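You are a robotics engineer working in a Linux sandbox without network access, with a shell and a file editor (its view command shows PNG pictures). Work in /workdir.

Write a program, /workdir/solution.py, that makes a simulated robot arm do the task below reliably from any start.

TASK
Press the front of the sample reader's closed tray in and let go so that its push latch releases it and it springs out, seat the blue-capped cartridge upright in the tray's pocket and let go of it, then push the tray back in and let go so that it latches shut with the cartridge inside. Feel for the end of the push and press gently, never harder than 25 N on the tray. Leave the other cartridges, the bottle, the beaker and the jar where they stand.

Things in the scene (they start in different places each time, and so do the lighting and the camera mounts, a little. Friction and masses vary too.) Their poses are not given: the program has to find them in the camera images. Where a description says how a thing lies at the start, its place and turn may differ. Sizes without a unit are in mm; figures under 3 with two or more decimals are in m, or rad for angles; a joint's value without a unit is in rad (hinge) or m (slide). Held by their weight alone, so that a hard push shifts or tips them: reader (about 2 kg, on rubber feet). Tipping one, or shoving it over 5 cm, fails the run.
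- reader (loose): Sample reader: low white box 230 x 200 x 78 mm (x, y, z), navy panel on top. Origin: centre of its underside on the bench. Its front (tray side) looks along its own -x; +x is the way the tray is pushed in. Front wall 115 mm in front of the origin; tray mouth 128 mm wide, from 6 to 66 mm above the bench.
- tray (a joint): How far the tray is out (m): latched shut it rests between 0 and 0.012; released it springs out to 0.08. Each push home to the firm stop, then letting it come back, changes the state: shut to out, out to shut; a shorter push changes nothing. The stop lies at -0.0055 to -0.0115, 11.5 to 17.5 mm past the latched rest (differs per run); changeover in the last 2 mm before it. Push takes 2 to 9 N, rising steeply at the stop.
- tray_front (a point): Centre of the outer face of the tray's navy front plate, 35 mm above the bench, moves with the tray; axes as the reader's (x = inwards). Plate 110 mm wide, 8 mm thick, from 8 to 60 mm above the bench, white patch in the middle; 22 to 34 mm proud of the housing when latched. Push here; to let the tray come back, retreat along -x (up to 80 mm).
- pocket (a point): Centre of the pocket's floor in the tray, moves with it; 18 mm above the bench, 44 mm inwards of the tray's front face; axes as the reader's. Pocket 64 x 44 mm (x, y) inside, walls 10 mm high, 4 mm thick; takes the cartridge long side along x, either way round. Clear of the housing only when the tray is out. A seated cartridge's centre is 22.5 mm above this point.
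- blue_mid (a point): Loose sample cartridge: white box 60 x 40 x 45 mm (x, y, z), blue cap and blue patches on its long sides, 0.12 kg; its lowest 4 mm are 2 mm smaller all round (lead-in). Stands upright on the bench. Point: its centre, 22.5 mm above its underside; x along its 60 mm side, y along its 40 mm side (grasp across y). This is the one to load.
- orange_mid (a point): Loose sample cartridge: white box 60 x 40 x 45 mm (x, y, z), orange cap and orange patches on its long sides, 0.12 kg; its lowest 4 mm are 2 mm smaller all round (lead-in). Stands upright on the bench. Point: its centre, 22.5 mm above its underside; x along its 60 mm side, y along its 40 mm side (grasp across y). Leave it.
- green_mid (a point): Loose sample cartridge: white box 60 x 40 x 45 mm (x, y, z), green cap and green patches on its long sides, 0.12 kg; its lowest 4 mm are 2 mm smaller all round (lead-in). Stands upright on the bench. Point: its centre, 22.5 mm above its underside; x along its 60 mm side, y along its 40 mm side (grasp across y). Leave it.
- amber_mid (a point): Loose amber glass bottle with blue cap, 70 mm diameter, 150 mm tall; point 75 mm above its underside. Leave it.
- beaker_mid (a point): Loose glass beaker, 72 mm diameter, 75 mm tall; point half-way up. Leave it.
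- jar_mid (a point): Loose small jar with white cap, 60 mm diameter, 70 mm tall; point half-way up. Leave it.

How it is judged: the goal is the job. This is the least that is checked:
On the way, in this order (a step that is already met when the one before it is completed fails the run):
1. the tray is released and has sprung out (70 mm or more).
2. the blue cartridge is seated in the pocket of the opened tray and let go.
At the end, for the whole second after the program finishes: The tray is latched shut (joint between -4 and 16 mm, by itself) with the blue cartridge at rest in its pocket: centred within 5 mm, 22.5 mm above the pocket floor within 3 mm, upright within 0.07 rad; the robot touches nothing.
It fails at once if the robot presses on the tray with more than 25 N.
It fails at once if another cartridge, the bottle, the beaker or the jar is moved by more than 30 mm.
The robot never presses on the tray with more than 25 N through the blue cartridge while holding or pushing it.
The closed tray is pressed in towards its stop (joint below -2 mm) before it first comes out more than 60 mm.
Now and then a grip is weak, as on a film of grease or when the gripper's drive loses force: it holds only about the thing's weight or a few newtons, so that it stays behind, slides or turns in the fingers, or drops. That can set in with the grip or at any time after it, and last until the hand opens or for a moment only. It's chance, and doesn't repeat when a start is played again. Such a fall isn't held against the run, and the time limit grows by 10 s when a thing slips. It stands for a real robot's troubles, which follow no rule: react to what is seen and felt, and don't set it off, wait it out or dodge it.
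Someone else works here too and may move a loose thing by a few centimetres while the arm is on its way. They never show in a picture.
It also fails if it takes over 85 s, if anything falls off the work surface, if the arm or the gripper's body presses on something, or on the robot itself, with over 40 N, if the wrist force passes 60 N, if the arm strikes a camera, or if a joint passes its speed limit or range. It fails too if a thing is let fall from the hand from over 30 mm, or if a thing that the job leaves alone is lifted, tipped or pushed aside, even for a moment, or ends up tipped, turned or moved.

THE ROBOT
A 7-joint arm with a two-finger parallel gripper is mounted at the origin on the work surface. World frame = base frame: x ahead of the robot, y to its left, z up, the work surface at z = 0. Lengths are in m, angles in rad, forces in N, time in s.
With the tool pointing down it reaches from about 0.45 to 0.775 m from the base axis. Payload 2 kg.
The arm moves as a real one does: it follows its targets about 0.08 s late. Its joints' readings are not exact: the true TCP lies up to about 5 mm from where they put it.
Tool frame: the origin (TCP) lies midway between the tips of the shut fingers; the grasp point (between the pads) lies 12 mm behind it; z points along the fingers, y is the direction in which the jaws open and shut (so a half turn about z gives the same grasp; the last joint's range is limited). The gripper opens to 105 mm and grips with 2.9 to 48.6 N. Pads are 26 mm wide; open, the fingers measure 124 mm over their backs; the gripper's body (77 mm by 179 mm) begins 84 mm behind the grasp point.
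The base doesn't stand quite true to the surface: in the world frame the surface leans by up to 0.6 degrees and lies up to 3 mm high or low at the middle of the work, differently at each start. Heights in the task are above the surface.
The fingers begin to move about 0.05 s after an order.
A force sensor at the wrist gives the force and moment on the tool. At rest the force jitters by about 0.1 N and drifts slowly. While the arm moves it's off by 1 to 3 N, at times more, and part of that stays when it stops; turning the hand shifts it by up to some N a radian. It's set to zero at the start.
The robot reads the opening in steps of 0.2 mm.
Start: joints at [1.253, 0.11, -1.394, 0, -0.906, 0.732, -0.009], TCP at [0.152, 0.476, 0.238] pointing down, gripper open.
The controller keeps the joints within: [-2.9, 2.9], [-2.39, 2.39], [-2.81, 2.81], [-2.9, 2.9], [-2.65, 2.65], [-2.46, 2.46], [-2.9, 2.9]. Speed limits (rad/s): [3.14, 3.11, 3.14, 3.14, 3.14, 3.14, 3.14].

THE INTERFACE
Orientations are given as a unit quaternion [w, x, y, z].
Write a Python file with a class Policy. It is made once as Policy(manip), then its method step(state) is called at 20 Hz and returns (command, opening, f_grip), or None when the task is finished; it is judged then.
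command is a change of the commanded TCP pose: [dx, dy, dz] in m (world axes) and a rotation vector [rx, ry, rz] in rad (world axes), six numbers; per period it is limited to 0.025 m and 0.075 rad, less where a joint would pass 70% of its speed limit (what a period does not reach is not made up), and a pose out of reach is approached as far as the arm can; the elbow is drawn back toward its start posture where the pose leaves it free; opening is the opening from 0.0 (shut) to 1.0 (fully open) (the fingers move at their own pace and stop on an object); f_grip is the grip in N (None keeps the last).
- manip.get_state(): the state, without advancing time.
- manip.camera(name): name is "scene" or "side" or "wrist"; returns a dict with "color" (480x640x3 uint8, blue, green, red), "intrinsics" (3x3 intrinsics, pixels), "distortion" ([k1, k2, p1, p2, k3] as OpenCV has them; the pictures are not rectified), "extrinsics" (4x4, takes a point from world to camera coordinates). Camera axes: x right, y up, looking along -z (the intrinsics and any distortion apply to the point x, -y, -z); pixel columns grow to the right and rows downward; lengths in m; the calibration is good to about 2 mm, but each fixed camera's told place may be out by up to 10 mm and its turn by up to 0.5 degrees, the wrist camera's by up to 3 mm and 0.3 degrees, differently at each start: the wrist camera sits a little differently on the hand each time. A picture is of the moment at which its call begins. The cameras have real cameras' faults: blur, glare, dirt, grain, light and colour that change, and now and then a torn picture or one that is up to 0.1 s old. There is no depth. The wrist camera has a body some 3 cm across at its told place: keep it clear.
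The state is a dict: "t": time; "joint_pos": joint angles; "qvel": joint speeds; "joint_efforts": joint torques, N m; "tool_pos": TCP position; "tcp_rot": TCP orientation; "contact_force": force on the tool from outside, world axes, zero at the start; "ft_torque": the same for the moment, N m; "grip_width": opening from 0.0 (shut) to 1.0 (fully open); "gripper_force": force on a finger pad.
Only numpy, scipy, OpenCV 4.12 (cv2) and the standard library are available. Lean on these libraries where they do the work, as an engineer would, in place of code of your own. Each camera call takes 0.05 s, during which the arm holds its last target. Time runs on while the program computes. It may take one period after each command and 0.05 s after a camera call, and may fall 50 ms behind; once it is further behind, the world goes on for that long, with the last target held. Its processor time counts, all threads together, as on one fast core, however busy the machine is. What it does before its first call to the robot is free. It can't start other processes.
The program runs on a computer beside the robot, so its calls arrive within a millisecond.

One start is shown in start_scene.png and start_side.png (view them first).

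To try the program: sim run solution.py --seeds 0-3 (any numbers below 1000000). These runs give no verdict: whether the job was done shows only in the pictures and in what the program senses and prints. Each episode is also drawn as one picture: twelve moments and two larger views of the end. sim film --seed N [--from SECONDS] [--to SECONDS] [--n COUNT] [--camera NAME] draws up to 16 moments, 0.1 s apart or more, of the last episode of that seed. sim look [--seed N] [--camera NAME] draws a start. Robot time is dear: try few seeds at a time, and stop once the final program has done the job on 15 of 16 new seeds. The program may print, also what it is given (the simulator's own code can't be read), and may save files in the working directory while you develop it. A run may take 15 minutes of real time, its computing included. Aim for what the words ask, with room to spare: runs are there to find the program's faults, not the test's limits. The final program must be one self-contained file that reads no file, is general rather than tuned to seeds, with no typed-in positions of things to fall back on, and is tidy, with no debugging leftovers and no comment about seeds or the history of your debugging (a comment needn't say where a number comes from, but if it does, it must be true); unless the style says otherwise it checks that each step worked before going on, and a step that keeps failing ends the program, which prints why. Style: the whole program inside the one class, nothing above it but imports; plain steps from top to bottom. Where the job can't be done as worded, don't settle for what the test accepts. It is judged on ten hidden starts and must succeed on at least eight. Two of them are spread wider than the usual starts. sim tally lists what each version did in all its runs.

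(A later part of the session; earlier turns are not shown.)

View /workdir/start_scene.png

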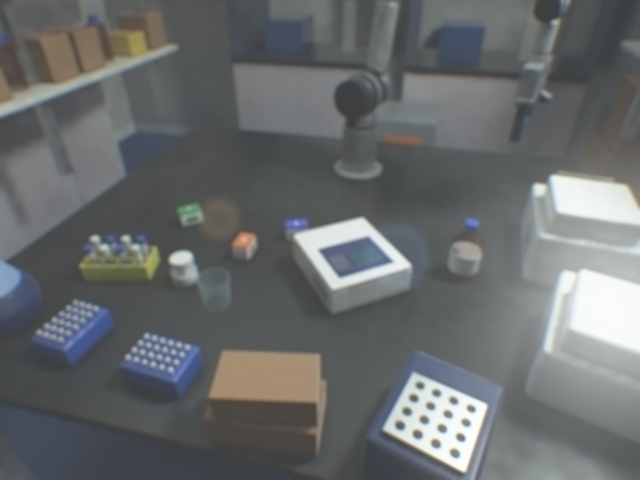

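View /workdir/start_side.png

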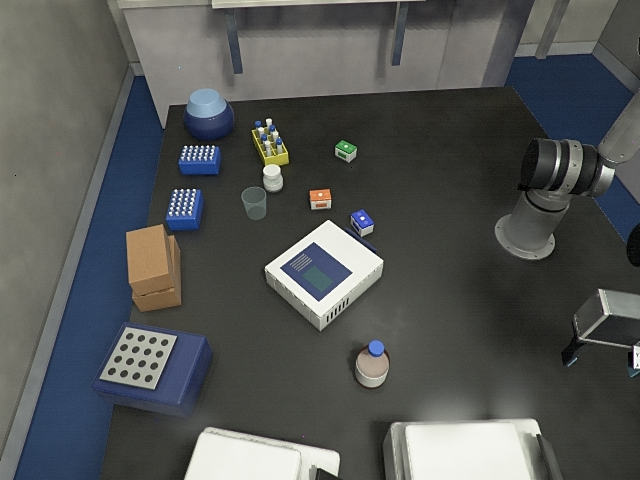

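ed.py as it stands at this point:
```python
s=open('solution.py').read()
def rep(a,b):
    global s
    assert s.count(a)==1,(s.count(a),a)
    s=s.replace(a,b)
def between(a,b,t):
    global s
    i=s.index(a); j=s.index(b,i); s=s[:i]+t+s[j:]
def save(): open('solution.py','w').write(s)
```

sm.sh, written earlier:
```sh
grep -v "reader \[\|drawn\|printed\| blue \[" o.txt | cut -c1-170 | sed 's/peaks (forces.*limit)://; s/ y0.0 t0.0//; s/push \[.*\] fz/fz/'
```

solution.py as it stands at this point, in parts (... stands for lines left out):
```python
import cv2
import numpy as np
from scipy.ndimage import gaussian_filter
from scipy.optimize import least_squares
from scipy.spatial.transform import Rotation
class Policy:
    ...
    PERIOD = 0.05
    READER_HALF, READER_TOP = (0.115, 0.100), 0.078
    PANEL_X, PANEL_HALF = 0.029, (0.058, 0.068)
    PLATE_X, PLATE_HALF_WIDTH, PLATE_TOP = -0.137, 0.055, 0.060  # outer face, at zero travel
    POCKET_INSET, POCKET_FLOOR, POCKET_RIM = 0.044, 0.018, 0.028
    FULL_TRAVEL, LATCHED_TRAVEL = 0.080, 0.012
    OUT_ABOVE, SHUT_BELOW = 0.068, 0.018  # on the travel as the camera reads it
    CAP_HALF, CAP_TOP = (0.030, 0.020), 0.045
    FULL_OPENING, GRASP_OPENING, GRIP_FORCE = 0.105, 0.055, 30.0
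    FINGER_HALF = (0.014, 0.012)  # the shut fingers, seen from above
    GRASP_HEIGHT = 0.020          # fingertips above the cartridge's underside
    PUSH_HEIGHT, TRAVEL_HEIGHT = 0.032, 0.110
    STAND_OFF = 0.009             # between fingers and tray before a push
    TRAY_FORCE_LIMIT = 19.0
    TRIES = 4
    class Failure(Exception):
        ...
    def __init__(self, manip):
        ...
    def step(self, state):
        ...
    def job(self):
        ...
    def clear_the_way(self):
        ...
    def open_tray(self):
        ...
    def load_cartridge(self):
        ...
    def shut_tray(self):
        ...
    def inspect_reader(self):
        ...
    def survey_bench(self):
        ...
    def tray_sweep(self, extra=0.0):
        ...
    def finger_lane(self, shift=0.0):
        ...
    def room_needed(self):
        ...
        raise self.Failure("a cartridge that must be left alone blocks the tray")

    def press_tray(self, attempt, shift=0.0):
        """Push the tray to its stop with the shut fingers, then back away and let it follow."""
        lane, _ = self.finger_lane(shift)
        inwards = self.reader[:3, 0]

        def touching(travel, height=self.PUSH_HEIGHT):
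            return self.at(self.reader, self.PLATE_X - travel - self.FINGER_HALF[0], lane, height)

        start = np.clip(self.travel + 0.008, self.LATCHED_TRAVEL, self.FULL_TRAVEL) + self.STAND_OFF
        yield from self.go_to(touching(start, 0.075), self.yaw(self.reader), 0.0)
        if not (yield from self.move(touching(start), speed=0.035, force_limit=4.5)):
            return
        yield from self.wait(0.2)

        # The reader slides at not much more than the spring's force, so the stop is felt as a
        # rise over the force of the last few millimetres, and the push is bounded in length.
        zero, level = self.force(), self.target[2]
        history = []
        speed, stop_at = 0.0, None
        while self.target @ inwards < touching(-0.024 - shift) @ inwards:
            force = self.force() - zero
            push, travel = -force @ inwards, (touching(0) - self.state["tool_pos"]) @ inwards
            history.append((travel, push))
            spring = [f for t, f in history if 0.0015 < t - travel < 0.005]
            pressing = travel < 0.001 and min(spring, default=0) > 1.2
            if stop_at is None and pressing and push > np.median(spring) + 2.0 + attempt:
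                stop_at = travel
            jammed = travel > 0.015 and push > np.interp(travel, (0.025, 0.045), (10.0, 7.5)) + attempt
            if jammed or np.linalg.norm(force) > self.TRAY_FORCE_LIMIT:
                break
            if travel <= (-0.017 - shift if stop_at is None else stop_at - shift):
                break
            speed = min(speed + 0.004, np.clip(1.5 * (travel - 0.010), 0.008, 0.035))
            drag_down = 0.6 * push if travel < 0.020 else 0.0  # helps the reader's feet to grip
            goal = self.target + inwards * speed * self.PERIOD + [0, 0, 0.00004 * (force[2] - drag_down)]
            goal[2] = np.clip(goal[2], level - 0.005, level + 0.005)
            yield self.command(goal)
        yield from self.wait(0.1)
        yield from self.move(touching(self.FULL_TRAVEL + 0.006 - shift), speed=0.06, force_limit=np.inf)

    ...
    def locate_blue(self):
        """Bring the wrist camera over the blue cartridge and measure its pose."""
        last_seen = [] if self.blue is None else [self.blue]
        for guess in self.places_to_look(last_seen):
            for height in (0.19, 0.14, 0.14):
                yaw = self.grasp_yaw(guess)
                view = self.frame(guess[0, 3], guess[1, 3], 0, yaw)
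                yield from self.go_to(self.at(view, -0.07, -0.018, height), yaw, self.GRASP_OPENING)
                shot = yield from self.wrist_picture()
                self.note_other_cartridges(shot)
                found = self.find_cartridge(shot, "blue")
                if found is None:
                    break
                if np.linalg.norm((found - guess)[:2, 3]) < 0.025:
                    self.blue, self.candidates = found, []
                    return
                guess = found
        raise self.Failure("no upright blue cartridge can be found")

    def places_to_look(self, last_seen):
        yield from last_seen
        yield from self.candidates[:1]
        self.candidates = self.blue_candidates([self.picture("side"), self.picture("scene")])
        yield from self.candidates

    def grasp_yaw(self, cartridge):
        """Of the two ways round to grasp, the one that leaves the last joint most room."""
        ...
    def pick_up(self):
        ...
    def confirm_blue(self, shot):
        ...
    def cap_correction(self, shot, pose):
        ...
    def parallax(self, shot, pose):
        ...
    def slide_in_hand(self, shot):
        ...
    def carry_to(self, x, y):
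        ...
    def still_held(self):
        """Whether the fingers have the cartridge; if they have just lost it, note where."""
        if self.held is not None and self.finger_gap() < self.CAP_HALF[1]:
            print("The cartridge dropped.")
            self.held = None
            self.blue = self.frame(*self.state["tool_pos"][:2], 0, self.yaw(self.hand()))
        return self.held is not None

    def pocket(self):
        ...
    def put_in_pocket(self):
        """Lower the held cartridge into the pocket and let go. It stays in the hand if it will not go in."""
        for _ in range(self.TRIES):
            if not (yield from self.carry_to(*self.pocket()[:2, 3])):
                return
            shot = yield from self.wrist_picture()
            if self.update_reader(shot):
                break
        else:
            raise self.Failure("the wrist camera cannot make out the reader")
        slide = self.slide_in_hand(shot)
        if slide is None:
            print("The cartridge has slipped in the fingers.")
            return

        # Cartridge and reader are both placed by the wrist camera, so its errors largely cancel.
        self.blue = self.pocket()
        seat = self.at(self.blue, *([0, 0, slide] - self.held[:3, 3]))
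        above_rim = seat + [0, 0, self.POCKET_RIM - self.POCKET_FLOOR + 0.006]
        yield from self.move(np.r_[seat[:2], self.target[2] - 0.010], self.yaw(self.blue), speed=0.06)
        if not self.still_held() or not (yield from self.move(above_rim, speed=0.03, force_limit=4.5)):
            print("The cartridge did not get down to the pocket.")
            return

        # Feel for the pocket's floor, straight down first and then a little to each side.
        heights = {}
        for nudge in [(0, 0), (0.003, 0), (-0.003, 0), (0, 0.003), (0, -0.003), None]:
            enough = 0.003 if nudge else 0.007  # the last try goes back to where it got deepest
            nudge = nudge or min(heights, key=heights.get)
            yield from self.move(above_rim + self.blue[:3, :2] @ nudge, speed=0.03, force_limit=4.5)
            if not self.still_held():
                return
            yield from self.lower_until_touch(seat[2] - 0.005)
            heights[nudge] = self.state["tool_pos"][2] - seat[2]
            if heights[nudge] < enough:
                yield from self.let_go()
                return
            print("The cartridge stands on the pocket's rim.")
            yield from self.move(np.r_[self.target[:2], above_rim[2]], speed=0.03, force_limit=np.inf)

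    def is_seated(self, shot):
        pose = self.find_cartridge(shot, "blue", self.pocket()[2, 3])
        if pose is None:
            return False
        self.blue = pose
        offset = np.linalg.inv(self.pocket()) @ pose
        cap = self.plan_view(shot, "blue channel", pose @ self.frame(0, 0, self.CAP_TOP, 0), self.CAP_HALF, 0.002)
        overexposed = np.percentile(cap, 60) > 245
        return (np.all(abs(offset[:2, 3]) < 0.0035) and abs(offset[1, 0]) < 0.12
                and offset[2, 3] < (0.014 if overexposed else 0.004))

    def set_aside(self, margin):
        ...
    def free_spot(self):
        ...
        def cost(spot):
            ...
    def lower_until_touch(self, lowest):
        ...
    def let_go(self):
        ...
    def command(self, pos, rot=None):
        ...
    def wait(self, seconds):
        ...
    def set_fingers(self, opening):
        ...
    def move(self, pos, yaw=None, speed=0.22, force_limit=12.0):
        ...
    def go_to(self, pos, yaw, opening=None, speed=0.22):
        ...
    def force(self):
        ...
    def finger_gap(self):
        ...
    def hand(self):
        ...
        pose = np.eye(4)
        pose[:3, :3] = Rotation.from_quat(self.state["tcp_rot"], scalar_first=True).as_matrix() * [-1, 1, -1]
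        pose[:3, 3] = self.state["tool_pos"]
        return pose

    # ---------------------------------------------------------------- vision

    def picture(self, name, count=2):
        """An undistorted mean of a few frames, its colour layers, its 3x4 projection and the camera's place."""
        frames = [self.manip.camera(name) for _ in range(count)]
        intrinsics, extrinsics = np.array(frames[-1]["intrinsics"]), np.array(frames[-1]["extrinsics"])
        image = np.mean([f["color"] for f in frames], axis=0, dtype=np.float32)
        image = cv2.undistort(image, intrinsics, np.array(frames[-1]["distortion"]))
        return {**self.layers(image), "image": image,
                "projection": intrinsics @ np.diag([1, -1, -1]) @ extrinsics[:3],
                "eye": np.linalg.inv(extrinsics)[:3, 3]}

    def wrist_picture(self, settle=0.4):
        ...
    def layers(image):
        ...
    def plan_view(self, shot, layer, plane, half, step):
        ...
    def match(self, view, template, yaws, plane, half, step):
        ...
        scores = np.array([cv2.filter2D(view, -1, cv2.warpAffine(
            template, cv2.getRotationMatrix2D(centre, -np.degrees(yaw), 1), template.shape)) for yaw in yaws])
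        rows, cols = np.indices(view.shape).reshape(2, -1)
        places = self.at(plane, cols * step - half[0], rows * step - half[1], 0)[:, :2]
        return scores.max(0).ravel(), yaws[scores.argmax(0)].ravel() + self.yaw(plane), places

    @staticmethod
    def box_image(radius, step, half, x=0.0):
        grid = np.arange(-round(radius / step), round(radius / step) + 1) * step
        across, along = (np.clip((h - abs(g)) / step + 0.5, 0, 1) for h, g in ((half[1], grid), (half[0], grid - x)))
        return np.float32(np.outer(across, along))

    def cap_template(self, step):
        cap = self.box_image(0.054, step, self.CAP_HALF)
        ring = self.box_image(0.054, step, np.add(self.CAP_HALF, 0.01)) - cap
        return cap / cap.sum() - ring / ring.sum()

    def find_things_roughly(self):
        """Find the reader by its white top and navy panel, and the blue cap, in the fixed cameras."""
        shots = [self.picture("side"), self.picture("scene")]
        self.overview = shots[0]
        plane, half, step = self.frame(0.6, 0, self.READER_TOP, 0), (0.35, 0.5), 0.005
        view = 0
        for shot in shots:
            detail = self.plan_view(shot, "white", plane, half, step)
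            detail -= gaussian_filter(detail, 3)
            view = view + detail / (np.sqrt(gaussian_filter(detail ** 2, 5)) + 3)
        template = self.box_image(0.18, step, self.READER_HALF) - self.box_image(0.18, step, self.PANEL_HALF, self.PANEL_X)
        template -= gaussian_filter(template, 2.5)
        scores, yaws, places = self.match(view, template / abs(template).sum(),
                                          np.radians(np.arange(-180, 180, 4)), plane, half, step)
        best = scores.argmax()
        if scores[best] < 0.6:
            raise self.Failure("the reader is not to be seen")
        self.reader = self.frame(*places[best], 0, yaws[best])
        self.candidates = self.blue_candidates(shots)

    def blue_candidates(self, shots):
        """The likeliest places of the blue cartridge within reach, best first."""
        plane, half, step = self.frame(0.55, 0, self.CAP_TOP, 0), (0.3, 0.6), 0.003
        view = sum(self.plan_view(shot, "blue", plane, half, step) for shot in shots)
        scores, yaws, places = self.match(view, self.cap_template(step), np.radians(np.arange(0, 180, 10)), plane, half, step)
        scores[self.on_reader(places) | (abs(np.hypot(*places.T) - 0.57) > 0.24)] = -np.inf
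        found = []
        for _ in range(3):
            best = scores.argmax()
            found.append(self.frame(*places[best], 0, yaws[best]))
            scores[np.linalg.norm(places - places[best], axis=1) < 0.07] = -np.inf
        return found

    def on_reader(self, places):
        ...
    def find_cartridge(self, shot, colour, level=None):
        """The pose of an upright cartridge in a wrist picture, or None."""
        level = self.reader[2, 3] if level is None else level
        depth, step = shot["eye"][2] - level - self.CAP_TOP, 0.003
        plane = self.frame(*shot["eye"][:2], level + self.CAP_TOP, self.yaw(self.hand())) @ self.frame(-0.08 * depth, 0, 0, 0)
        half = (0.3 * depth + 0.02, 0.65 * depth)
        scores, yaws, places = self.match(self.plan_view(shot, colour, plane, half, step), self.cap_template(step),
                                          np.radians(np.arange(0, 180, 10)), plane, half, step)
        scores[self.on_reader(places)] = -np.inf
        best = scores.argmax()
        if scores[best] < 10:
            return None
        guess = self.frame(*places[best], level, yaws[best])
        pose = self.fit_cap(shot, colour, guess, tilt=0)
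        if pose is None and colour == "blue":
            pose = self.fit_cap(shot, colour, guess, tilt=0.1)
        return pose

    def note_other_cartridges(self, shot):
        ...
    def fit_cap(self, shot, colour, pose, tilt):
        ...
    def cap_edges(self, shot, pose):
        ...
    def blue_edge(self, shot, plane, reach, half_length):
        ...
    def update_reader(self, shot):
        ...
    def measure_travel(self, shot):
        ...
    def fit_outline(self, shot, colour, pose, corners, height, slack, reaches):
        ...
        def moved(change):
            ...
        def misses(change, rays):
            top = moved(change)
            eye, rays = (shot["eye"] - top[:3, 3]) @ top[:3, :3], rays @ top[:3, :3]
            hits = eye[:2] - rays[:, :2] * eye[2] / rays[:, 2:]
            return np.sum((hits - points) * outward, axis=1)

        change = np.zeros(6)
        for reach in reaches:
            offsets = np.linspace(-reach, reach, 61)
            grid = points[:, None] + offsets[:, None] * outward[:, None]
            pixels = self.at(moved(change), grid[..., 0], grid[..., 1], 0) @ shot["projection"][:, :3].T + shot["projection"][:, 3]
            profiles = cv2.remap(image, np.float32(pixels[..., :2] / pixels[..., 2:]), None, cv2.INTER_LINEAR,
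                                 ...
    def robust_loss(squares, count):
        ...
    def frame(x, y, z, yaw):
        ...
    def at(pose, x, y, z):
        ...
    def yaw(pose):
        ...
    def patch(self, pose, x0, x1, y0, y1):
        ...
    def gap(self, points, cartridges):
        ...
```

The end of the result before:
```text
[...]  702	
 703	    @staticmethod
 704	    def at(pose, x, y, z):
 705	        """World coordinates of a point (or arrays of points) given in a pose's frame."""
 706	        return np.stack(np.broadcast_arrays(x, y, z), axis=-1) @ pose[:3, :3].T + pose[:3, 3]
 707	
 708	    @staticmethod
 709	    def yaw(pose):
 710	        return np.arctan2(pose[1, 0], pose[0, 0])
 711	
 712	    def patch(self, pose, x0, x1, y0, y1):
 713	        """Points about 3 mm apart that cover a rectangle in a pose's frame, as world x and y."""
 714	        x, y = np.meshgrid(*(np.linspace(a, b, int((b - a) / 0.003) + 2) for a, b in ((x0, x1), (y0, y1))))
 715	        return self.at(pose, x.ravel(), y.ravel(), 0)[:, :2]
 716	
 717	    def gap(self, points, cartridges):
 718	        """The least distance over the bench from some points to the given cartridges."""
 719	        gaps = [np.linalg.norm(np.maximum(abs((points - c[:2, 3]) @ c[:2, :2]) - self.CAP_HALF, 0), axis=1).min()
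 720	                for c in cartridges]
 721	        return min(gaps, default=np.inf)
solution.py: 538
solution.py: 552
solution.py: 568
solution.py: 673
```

```bash
cd /workdir; python3 - <<'E'
from ed import *
rep('''        above_rim = seat + [0, 0, self.POCKET_RIM - self.POCKET_FLOOR + 0.006]
''','''        above_rim = seat + [0, 0, self.POCKET_RIM - self.POCKET_FLOOR + 0.006]
''')
between('''        # Feel for the pocket's floor''','    def is_seated','''        # Feel for the pocket's floor, straight down first and then a little to each side.
        heights = {}
        for nudge in [(0, 0), (0.003, 0), (-0.003, 0), (0, 0.003), (0, -0.003)]:
            heights[nudge] = yield from self.touch_down(seat, above_rim, nudge)
            if heights[nudge] < 0.003:
                yield from self.let_go()
                return
            print("The cartridge stands on the pocket's rim.")
            yield from self.move(np.r_[self.target[:2], above_rim[2]], speed=0.03, force_limit=np.inf)
            if not self.still_held():
                return
        deepest = min(heights, key=heights.get)
        if heights[deepest] < 0.007:  # this may be the floor after all: the camera will tell
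            yield from self.touch_down(seat, above_rim, deepest)
            yield from self.let_go()

    def touch_down(self, seat, above_rim, nudge):
        """Lower the cartridge a little beside the expected seat; return how far above the seat it stops."""
        yield from self.move(above_rim + self.reader[:3, :2] @ nudge, speed=0.03, force_limit=4.5)
        yield from self.lower_until_touch(seat[2] - 0.005)
        return self.state["tool_pos"][2] - seat[2]

''')
rep('''    def is_seated(self, shot):
''','''    def is_seated(self, shot):
        """Whether the blue cap shows centred, square and low enough over the pocket."""
''')
rep("overexposed = np.percentile(cap, 60) > 245","overexposed = np.percentile(cap, 60) > 245  # then the cap looks larger, and so higher, than it is")
rep('''    def places_to_look(self, last_seen):
        yield from last_seen
''','''    def places_to_look(self):
        """Where the blue cartridge may be: as last seen, then by a fresh look with the fixed cameras."""
        if self.blue is not None:
            yield self.blue
''')
rep('''        last_seen = [] if self.blue is None else [self.blue]
        for guess in self.places_to_look(last_seen):''','''        for guess in self.places_to_look():''')
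rep("def picture(self, name, count=2):","def picture(self, name):")
rep("mean of a few frames","mean of two frames")
rep("in range(count)]","in range(2)]")
rep('''        template = self.box_image(0.18, step, self.READER_HALF) - self.box_image(0.18, step, self.PANEL_HALF, self.PANEL_X)
''','''        template = self.box_image(0.18, step, self.READER_HALF)
        template -= self.box_image(0.18, step, self.PANEL_HALF, self.PANEL_X)
''')
rep("self.match(view, self.cap_template(step), np.radians(np.arange(0, 180, 10)), plane, half, step)","self.match_cap(view, plane, half, step)")
rep('''self.match(self.plan_view(shot, colour, plane, half, step), self.cap_template(step),
                                          np.radians(np.arange(0, 180, 10)), plane, half, step)''','''self.match_cap(self.plan_view(shot, colour, plane, half, step), plane, half, step)''')
rep('''    def cap_template(self, step):
''','''    def match_cap(self, view, plane, half, step):
        """Score each place by how much more colour a cap-sized box holds than the ring around it."""
''')
rep("        return cap / cap.sum() - ring / ring.sum()\n","        template = cap / cap.sum() - ring / ring.sum()\n        return self.match(view, template, np.radians(np.arange(0, 180, 10)), plane, half, step)\n")
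rep('''self.yaw(self.hand())) @ self.frame(-0.08 * depth, 0, 0, 0)
''','''self.yaw(self.hand()))
        plane = plane @ self.frame(-0.08 * depth, 0, 0, 0)
''')
rep('''            pixels = self.at(moved(change), grid[..., 0], grid[..., 1], 0) @ shot["projection"][:, :3].T + shot["projection"][:, 3]
''','''            pixels = self.at(shot["projection"] @ moved(change), grid[..., 0], grid[..., 1], 0)
''')
rep('''    def box_image(radius, step, half, x=0.0):
''','''    def box_image(radius, step, half, x=0.0):
        """A square image of a filled rectangle, centred `x` along from the middle."""
''')
rep('''        def touching(travel, height=self.PUSH_HEIGHT):
''','''        def touching(travel, height=self.PUSH_HEIGHT):
            """Where the TCP is when the fingers touch the tray at a given travel."""
''')
rep('''        """Push the tray to its stop with the shut fingers, then back away and let it follow."""''','''        """Push the tray to its stop with the shut fingers, then back away and let it follow.

        Each further attempt presses a newton harder. `shift` slides the reader that far back as well.
        """''')
save()
E
awk 'length>120{print FILENAME": "FNR}' solution.py; python3 -m pyflakes solution.py 2>/dev/null
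cat solution.py wrap.txt > devf.py; cat >> devf.py <<'E'

Dev=Policy
class Policy(Dev):
    def put_in_pocket(s):
        s.held[1,3]+=0.0035; yield from super().put_in_pocket()
E
sim run devf.py --seeds 9 > o.txt; sh sm.sh; sim run solution.py --seeds 5000-5007
```

```text
seed 9: ran (54.43 s, 0.83 s of it while the program computed)
   {'wrist_N': 12.6, 'joint_speed': 0.29}; upsets: ['blue was moved 22 mm at 17.0 s']
    14.4 press lane -0 min travel -7.4 fz 6.1 others {}
    23.5 hold 0 [ -0.6  -2.  -20.3] ref [-0.   0.6 -0.6] d [-0.1  0.1  0. ] F 30.0
    26.6 hold 0 [ -0.6   1.5 -20.3] ref [-0.   0.6 -0.6] d [-3.6 -0.1  0. ] F 30.0
    30.1 touch above lowest 11.7 maxF [1.5 0.6 7.3]
    The cartridge stands on the pocket's rim.
    32.2 touch above lowest 11.7 maxF [1.8 0.8 8.8]
    The cartridge stands on the pocket's rim.
    34.5 touch above lowest 11.7 maxF [1.3 0.6 7.7]
    The cartridge stands on the pocket's rim.
    37.2 touch above lowest 5.8 maxF [1.1 0.6 8.7]
    39.4 seated True [ 0.2 -0.6  0.8] y0.3 t0.0
    51.3 press lane -0 min travel -7.6 fz 5.9 others {'green': [514.0, -346.0]}
    Done at 53.0 s: the tray is latched with the blue cartridge in it.
    d/r_1799215935.59.pkl
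1 run
seed 5000: ran (48.58 s, 0.73 s of it while the program computed)
  peaks (forces smoothed over 0.04 s; joint_speed as a share of its limit): {'wrist_N': 12.96, 'joint_speed': 0.31}; upsets: ['blue was moved 32 mm at 7.0 s']
  printed:
    Done at 47.3 s: the tray is latched with the blue cartridge in it.
seed 5001: ran (49.7 s, 0.6 s of it while the program computed)
  peaks (forces smoothed over 0.04 s; joint_speed as a share of its limit): {'wrist_N': 12.82, 'joint_speed': 0.26}
  printed:
    Done at 48.4 s: the tray is latched with the blue cartridge in it.
seed 5002: ran (48.82 s, 0.67 s of it while the program computed)
  peaks (forces smoothed over 0.04 s; joint_speed as a share of its limit): {'wrist_N': 12.82, 'joint_speed': 0.24}; upsets: ['blue was moved 31 mm at 13.9 s']
  printed:
    Done at 47.5 s: the tray is latched with the blue cartridge in it.
seed 5003: ran (50.38 s, 0.63 s of it while the program computed)
  peaks (forces smoothed over 0.04 s; joint_speed as a share of its limit): {'wrist_N': 11.82, 'joint_speed': 0.35}; upsets: ['blue was moved 25 mm at 3.6 s']
  printed:
    Done at 49.1 s: the tray is latched with the blue cartridge in it.
seed 5004: ran (50.52 s, 0.67 s of it while the program computed)
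  peaks (forces smoothed over 0.04 s; joint_speed as a share of its limit): {'wrist_N': 12.08, 'joint_speed': 0.35}
  printed:
    Done at 49.2 s: the tray is latched with the blue cartridge in it.
seed 5005: ran (47.54 s, 0.44 s of it while the program computed)
  peaks (forces smoothed over 0.04 s; joint_speed as a share of its limit): {'wrist_N': 12.22, 'joint_speed': 0.27}
  printed:
    Done at 46.2 s: the tray is latched with the blue cartridge in it.
seed 5006: ran (49.0 s, 0.6 s of it while the program computed)
  peaks (forces smoothed over 0.04 s; joint_speed as a share of its limit): {'wrist_N': 12.32, 'joint_speed': 0.23}
  printed:
    Done at 47.7 s: the tray is latched with the blue cartridge in it.
seed 5007: ran (50.53 s, 0.68 s of it while the program computed)
  peaks (forces smoothed over 0.04 s; joint_speed as a share of its limit): {'wrist_N': 13.11, 'joint_speed': 0.31}
  printed:
    Done at 49.2 s: the tray is latched with the blue cartridge in it.
seed 5000 drawn, picture: /workdir/pics/film_55_5000.png
seed 5001 drawn, picture: /workdir/pics/film_55_5001.png
seed 5002 drawn, picture: /workdir/pics/film_55_5002.png
seed 5003 drawn, picture: /workdir/pics/film_55_5003.png
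seed 5004 drawn, picture: /workdir/pics/film_55_5004.png
seed 5005 drawn, picture: /workdir/pics/film_55_5005.png
seed 5006 drawn, picture: /workdir/pics/film_55_5006.png
seed 5007 drawn, picture: /workdir/pics/film_55_5007.png
8 run
```

```bash
cd /workdir; sim run solution.py --seeds 5008-5015 | grep -v drawn; python3 - <<'E'
import cv2,glob,numpy as np
T=[]
for s in range(5000,5016):
    a=cv2.imread(sorted(glob.glob(f'pics/film_*_{s}.png'))[-1])
    first=cv2.resize(a[70:170,30:260],(345,150)); last=cv2.resize(a[520:620,930:1160],(345,150))
    t=np.hstack([np.vstack([first,last]),cv2.resize(a[675:1000,100:500],(369,300))]); cv2.putText(t,str(s),(350,290),0,.8,(0,255,255),2); T.append(t)
T+= [T[0]*0]*2
cv2.imwrite('m.png',np.vstack([np.hstack(T[i:i+3]) for i in range(0,18,3)]))
E
sim tally | tail -30
```

View /workdir/m.png

```text
seed 5008: ran (74.43 s, 0.78 s of it while the program computed)
  peaks (forces smoothed over 0.04 s; joint_speed as a share of its limit): {'wrist_N': 12.44, 'joint_speed': 0.45}
  printed:
    The blue cartridge stands in the tray's way: setting it aside.
    The cartridge slipped on lifting: gripping it again.
    Done at 73.1 s: the tray is latched with the blue cartridge in it.
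seed 5009: ran (49.53 s, 0.62 s of it while the program computed)
  peaks (forces smoothed over 0.04 s; joint_speed as a share of its limit): {'wrist_N': 12.97, 'joint_speed': 0.21}; upsets: ['blue was moved 29 mm at 18.0 s']
  printed:
    Done at 48.2 s: the tray is latched with the blue cartridge in it.
seed 5010: ran (63.1 s, 0.75 s of it while the program computed)
  peaks (forces smoothed over 0.04 s; joint_speed as a share of its limit): {'wrist_N': 13.57, 'joint_speed': 0.46}; upsets: ['blue was moved 34 mm at 3.0 s']
  printed:
    The blue cartridge stands in the tray's way: setting it aside.
    Done at 61.8 s: the tray is latched with the blue cartridge in it.
seed 5011: ran (47.45 s, 0.65 s of it while the program computed)
  peaks (forces smoothed over 0.04 s; joint_speed as a share of its limit): {'wrist_N': 11.75, 'joint_speed': 0.26}
  printed:
    Done at 46.1 s: the tray is latched with the blue cartridge in it.
seed 5012: ran (48.56 s, 0.41 s of it while the program computed)
  peaks (forces smoothed over 0.04 s; joint_speed as a share of its limit): {'wrist_N': 11.82, 'joint_speed': 0.24}
  printed:
    Done at 47.3 s: the tray is latched with the blue cartridge in it.
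seed 5013: ran (51.08 s, 0.53 s of it while the program computed)
  peaks (forces smoothed over 0.04 s; joint_speed as a share of its limit): {'wrist_N': 13.29, 'joint_speed': 0.26}; upsets: ['blue was moved 25 mm at 17.9 s']
  printed:
    Done at 49.8 s: the tray is latched with the blue cartridge in it.
seed 5014: ran (48.48 s, 0.42 s of it while the program computed)
  peaks (forces smoothed over 0.04 s; joint_speed as a share of its limit): {'wrist_N': 12.3, 'joint_speed': 0.22}
  printed:
    Done at 47.2 s: the tray is latched with the blue cartridge in it.
seed 5015: ran (62.59 s, 0.69 s of it while the program computed)
  peaks (forces smoothed over 0.04 s; joint_speed as a share of its limit): {'wrist_N': 17.74, 'joint_speed': 0.27}; upsets: ['blue was moved 31 mm at 3.1 s']
  printed:
    The blue cartridge stands in the tray's way: setting it aside.
    Done at 61.3 s: the tray is latched with the blue cartridge in it.
8 run
versions 1-4: 7 runs
version 5, dev.py: 4 runs, on seeds 25-26,30-31; peak wrist force 17 N, highest fall 0 mm, largest shift of a thing to be left alone 0 mm
version 6, dev.py: 4 runs, on seeds 0,5,18,31; peak wrist force 13 N, highest fall 0 mm, largest shift of a thing to be left alone 0 mm
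version 7, dev.py: 6 runs, on seeds 0,4,16,20,38,42; peak wrist force 14 N, highest fall 0 mm, largest shift of a thing to be left alone 0 mm
version 8, devdrop.py: 1 runs, on seeds 0; peak wrist force 14 N, highest fall 38 mm, largest shift of a thing to be left alone 0 mm
version 9, devdrop.py: 1 runs, on seeds 3; peak wrist force 12 N, highest fall 44 mm, largest shift of a thing to be left alone 0 mm
version 10, devdrop.py: 1 runs, on seeds 6; peak wrist force 12 N, highest fall 46 mm, largest shift of a thing to be left alone 0 mm
version 11, dev.py: 8 runs, on seeds 100-107; peak wrist force 14 N, highest fall 0 mm, largest shift of a thing to be left alone 0 mm
version 12, dev.py: 8 runs, on seeds 107-114; peak wrist force 13 N, highest fall 0 mm, largest shift of a thing to be left alone 0 mm
version 13, dev.py: 5 runs, on seeds 217,220,268,276,367; peak wrist force 13 N, highest fall 0 mm, largest shift of a thing to be left alone 0 mm
version 14, devf.py: 1 runs, on seeds 288; peak wrist force 16 N, highest fall 0 mm, largest shift of a thing to be left alone 0 mm
version 15, devf.py: 1 runs, on seeds 9; peak wrist force 13 N, highest fall 0 mm, largest shift of a thing to be left alone 0 mm
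version 16, solution.py as it stands: 16 runs, on seeds 5000-5015; peak wrist force 18 N, highest fall 0 mm, largest shift of a thing to be left alone 0 mm
```

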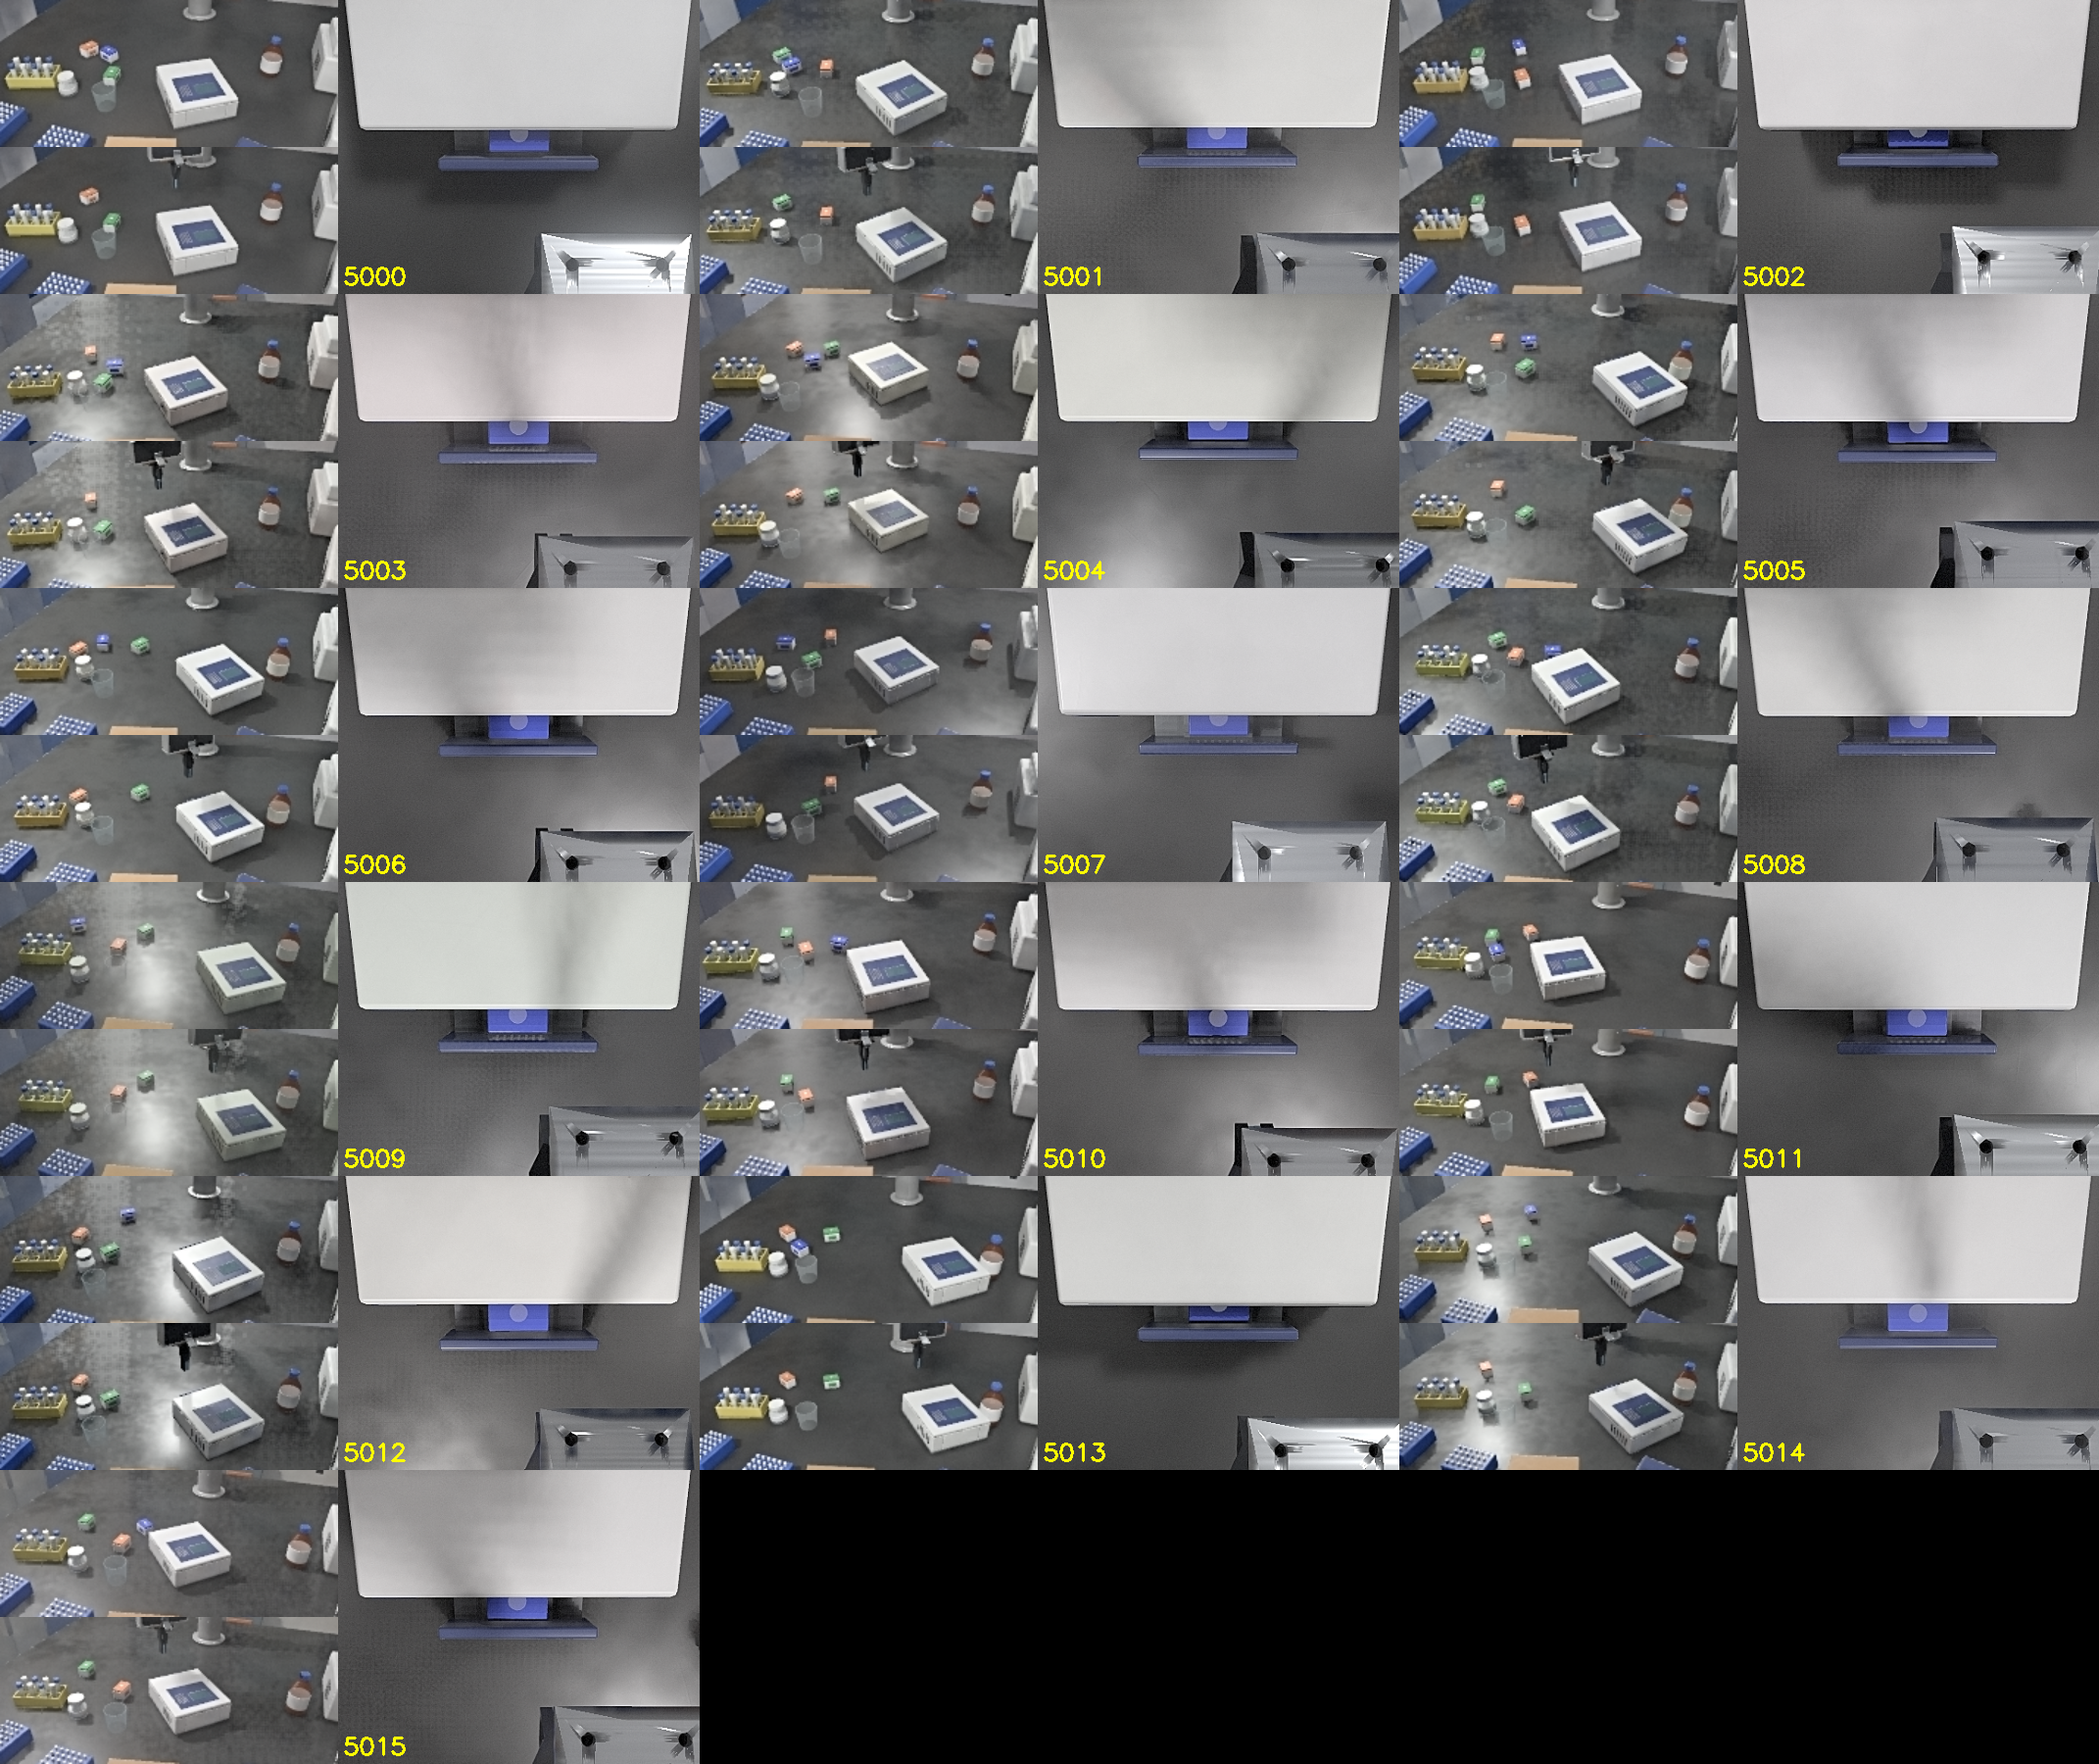

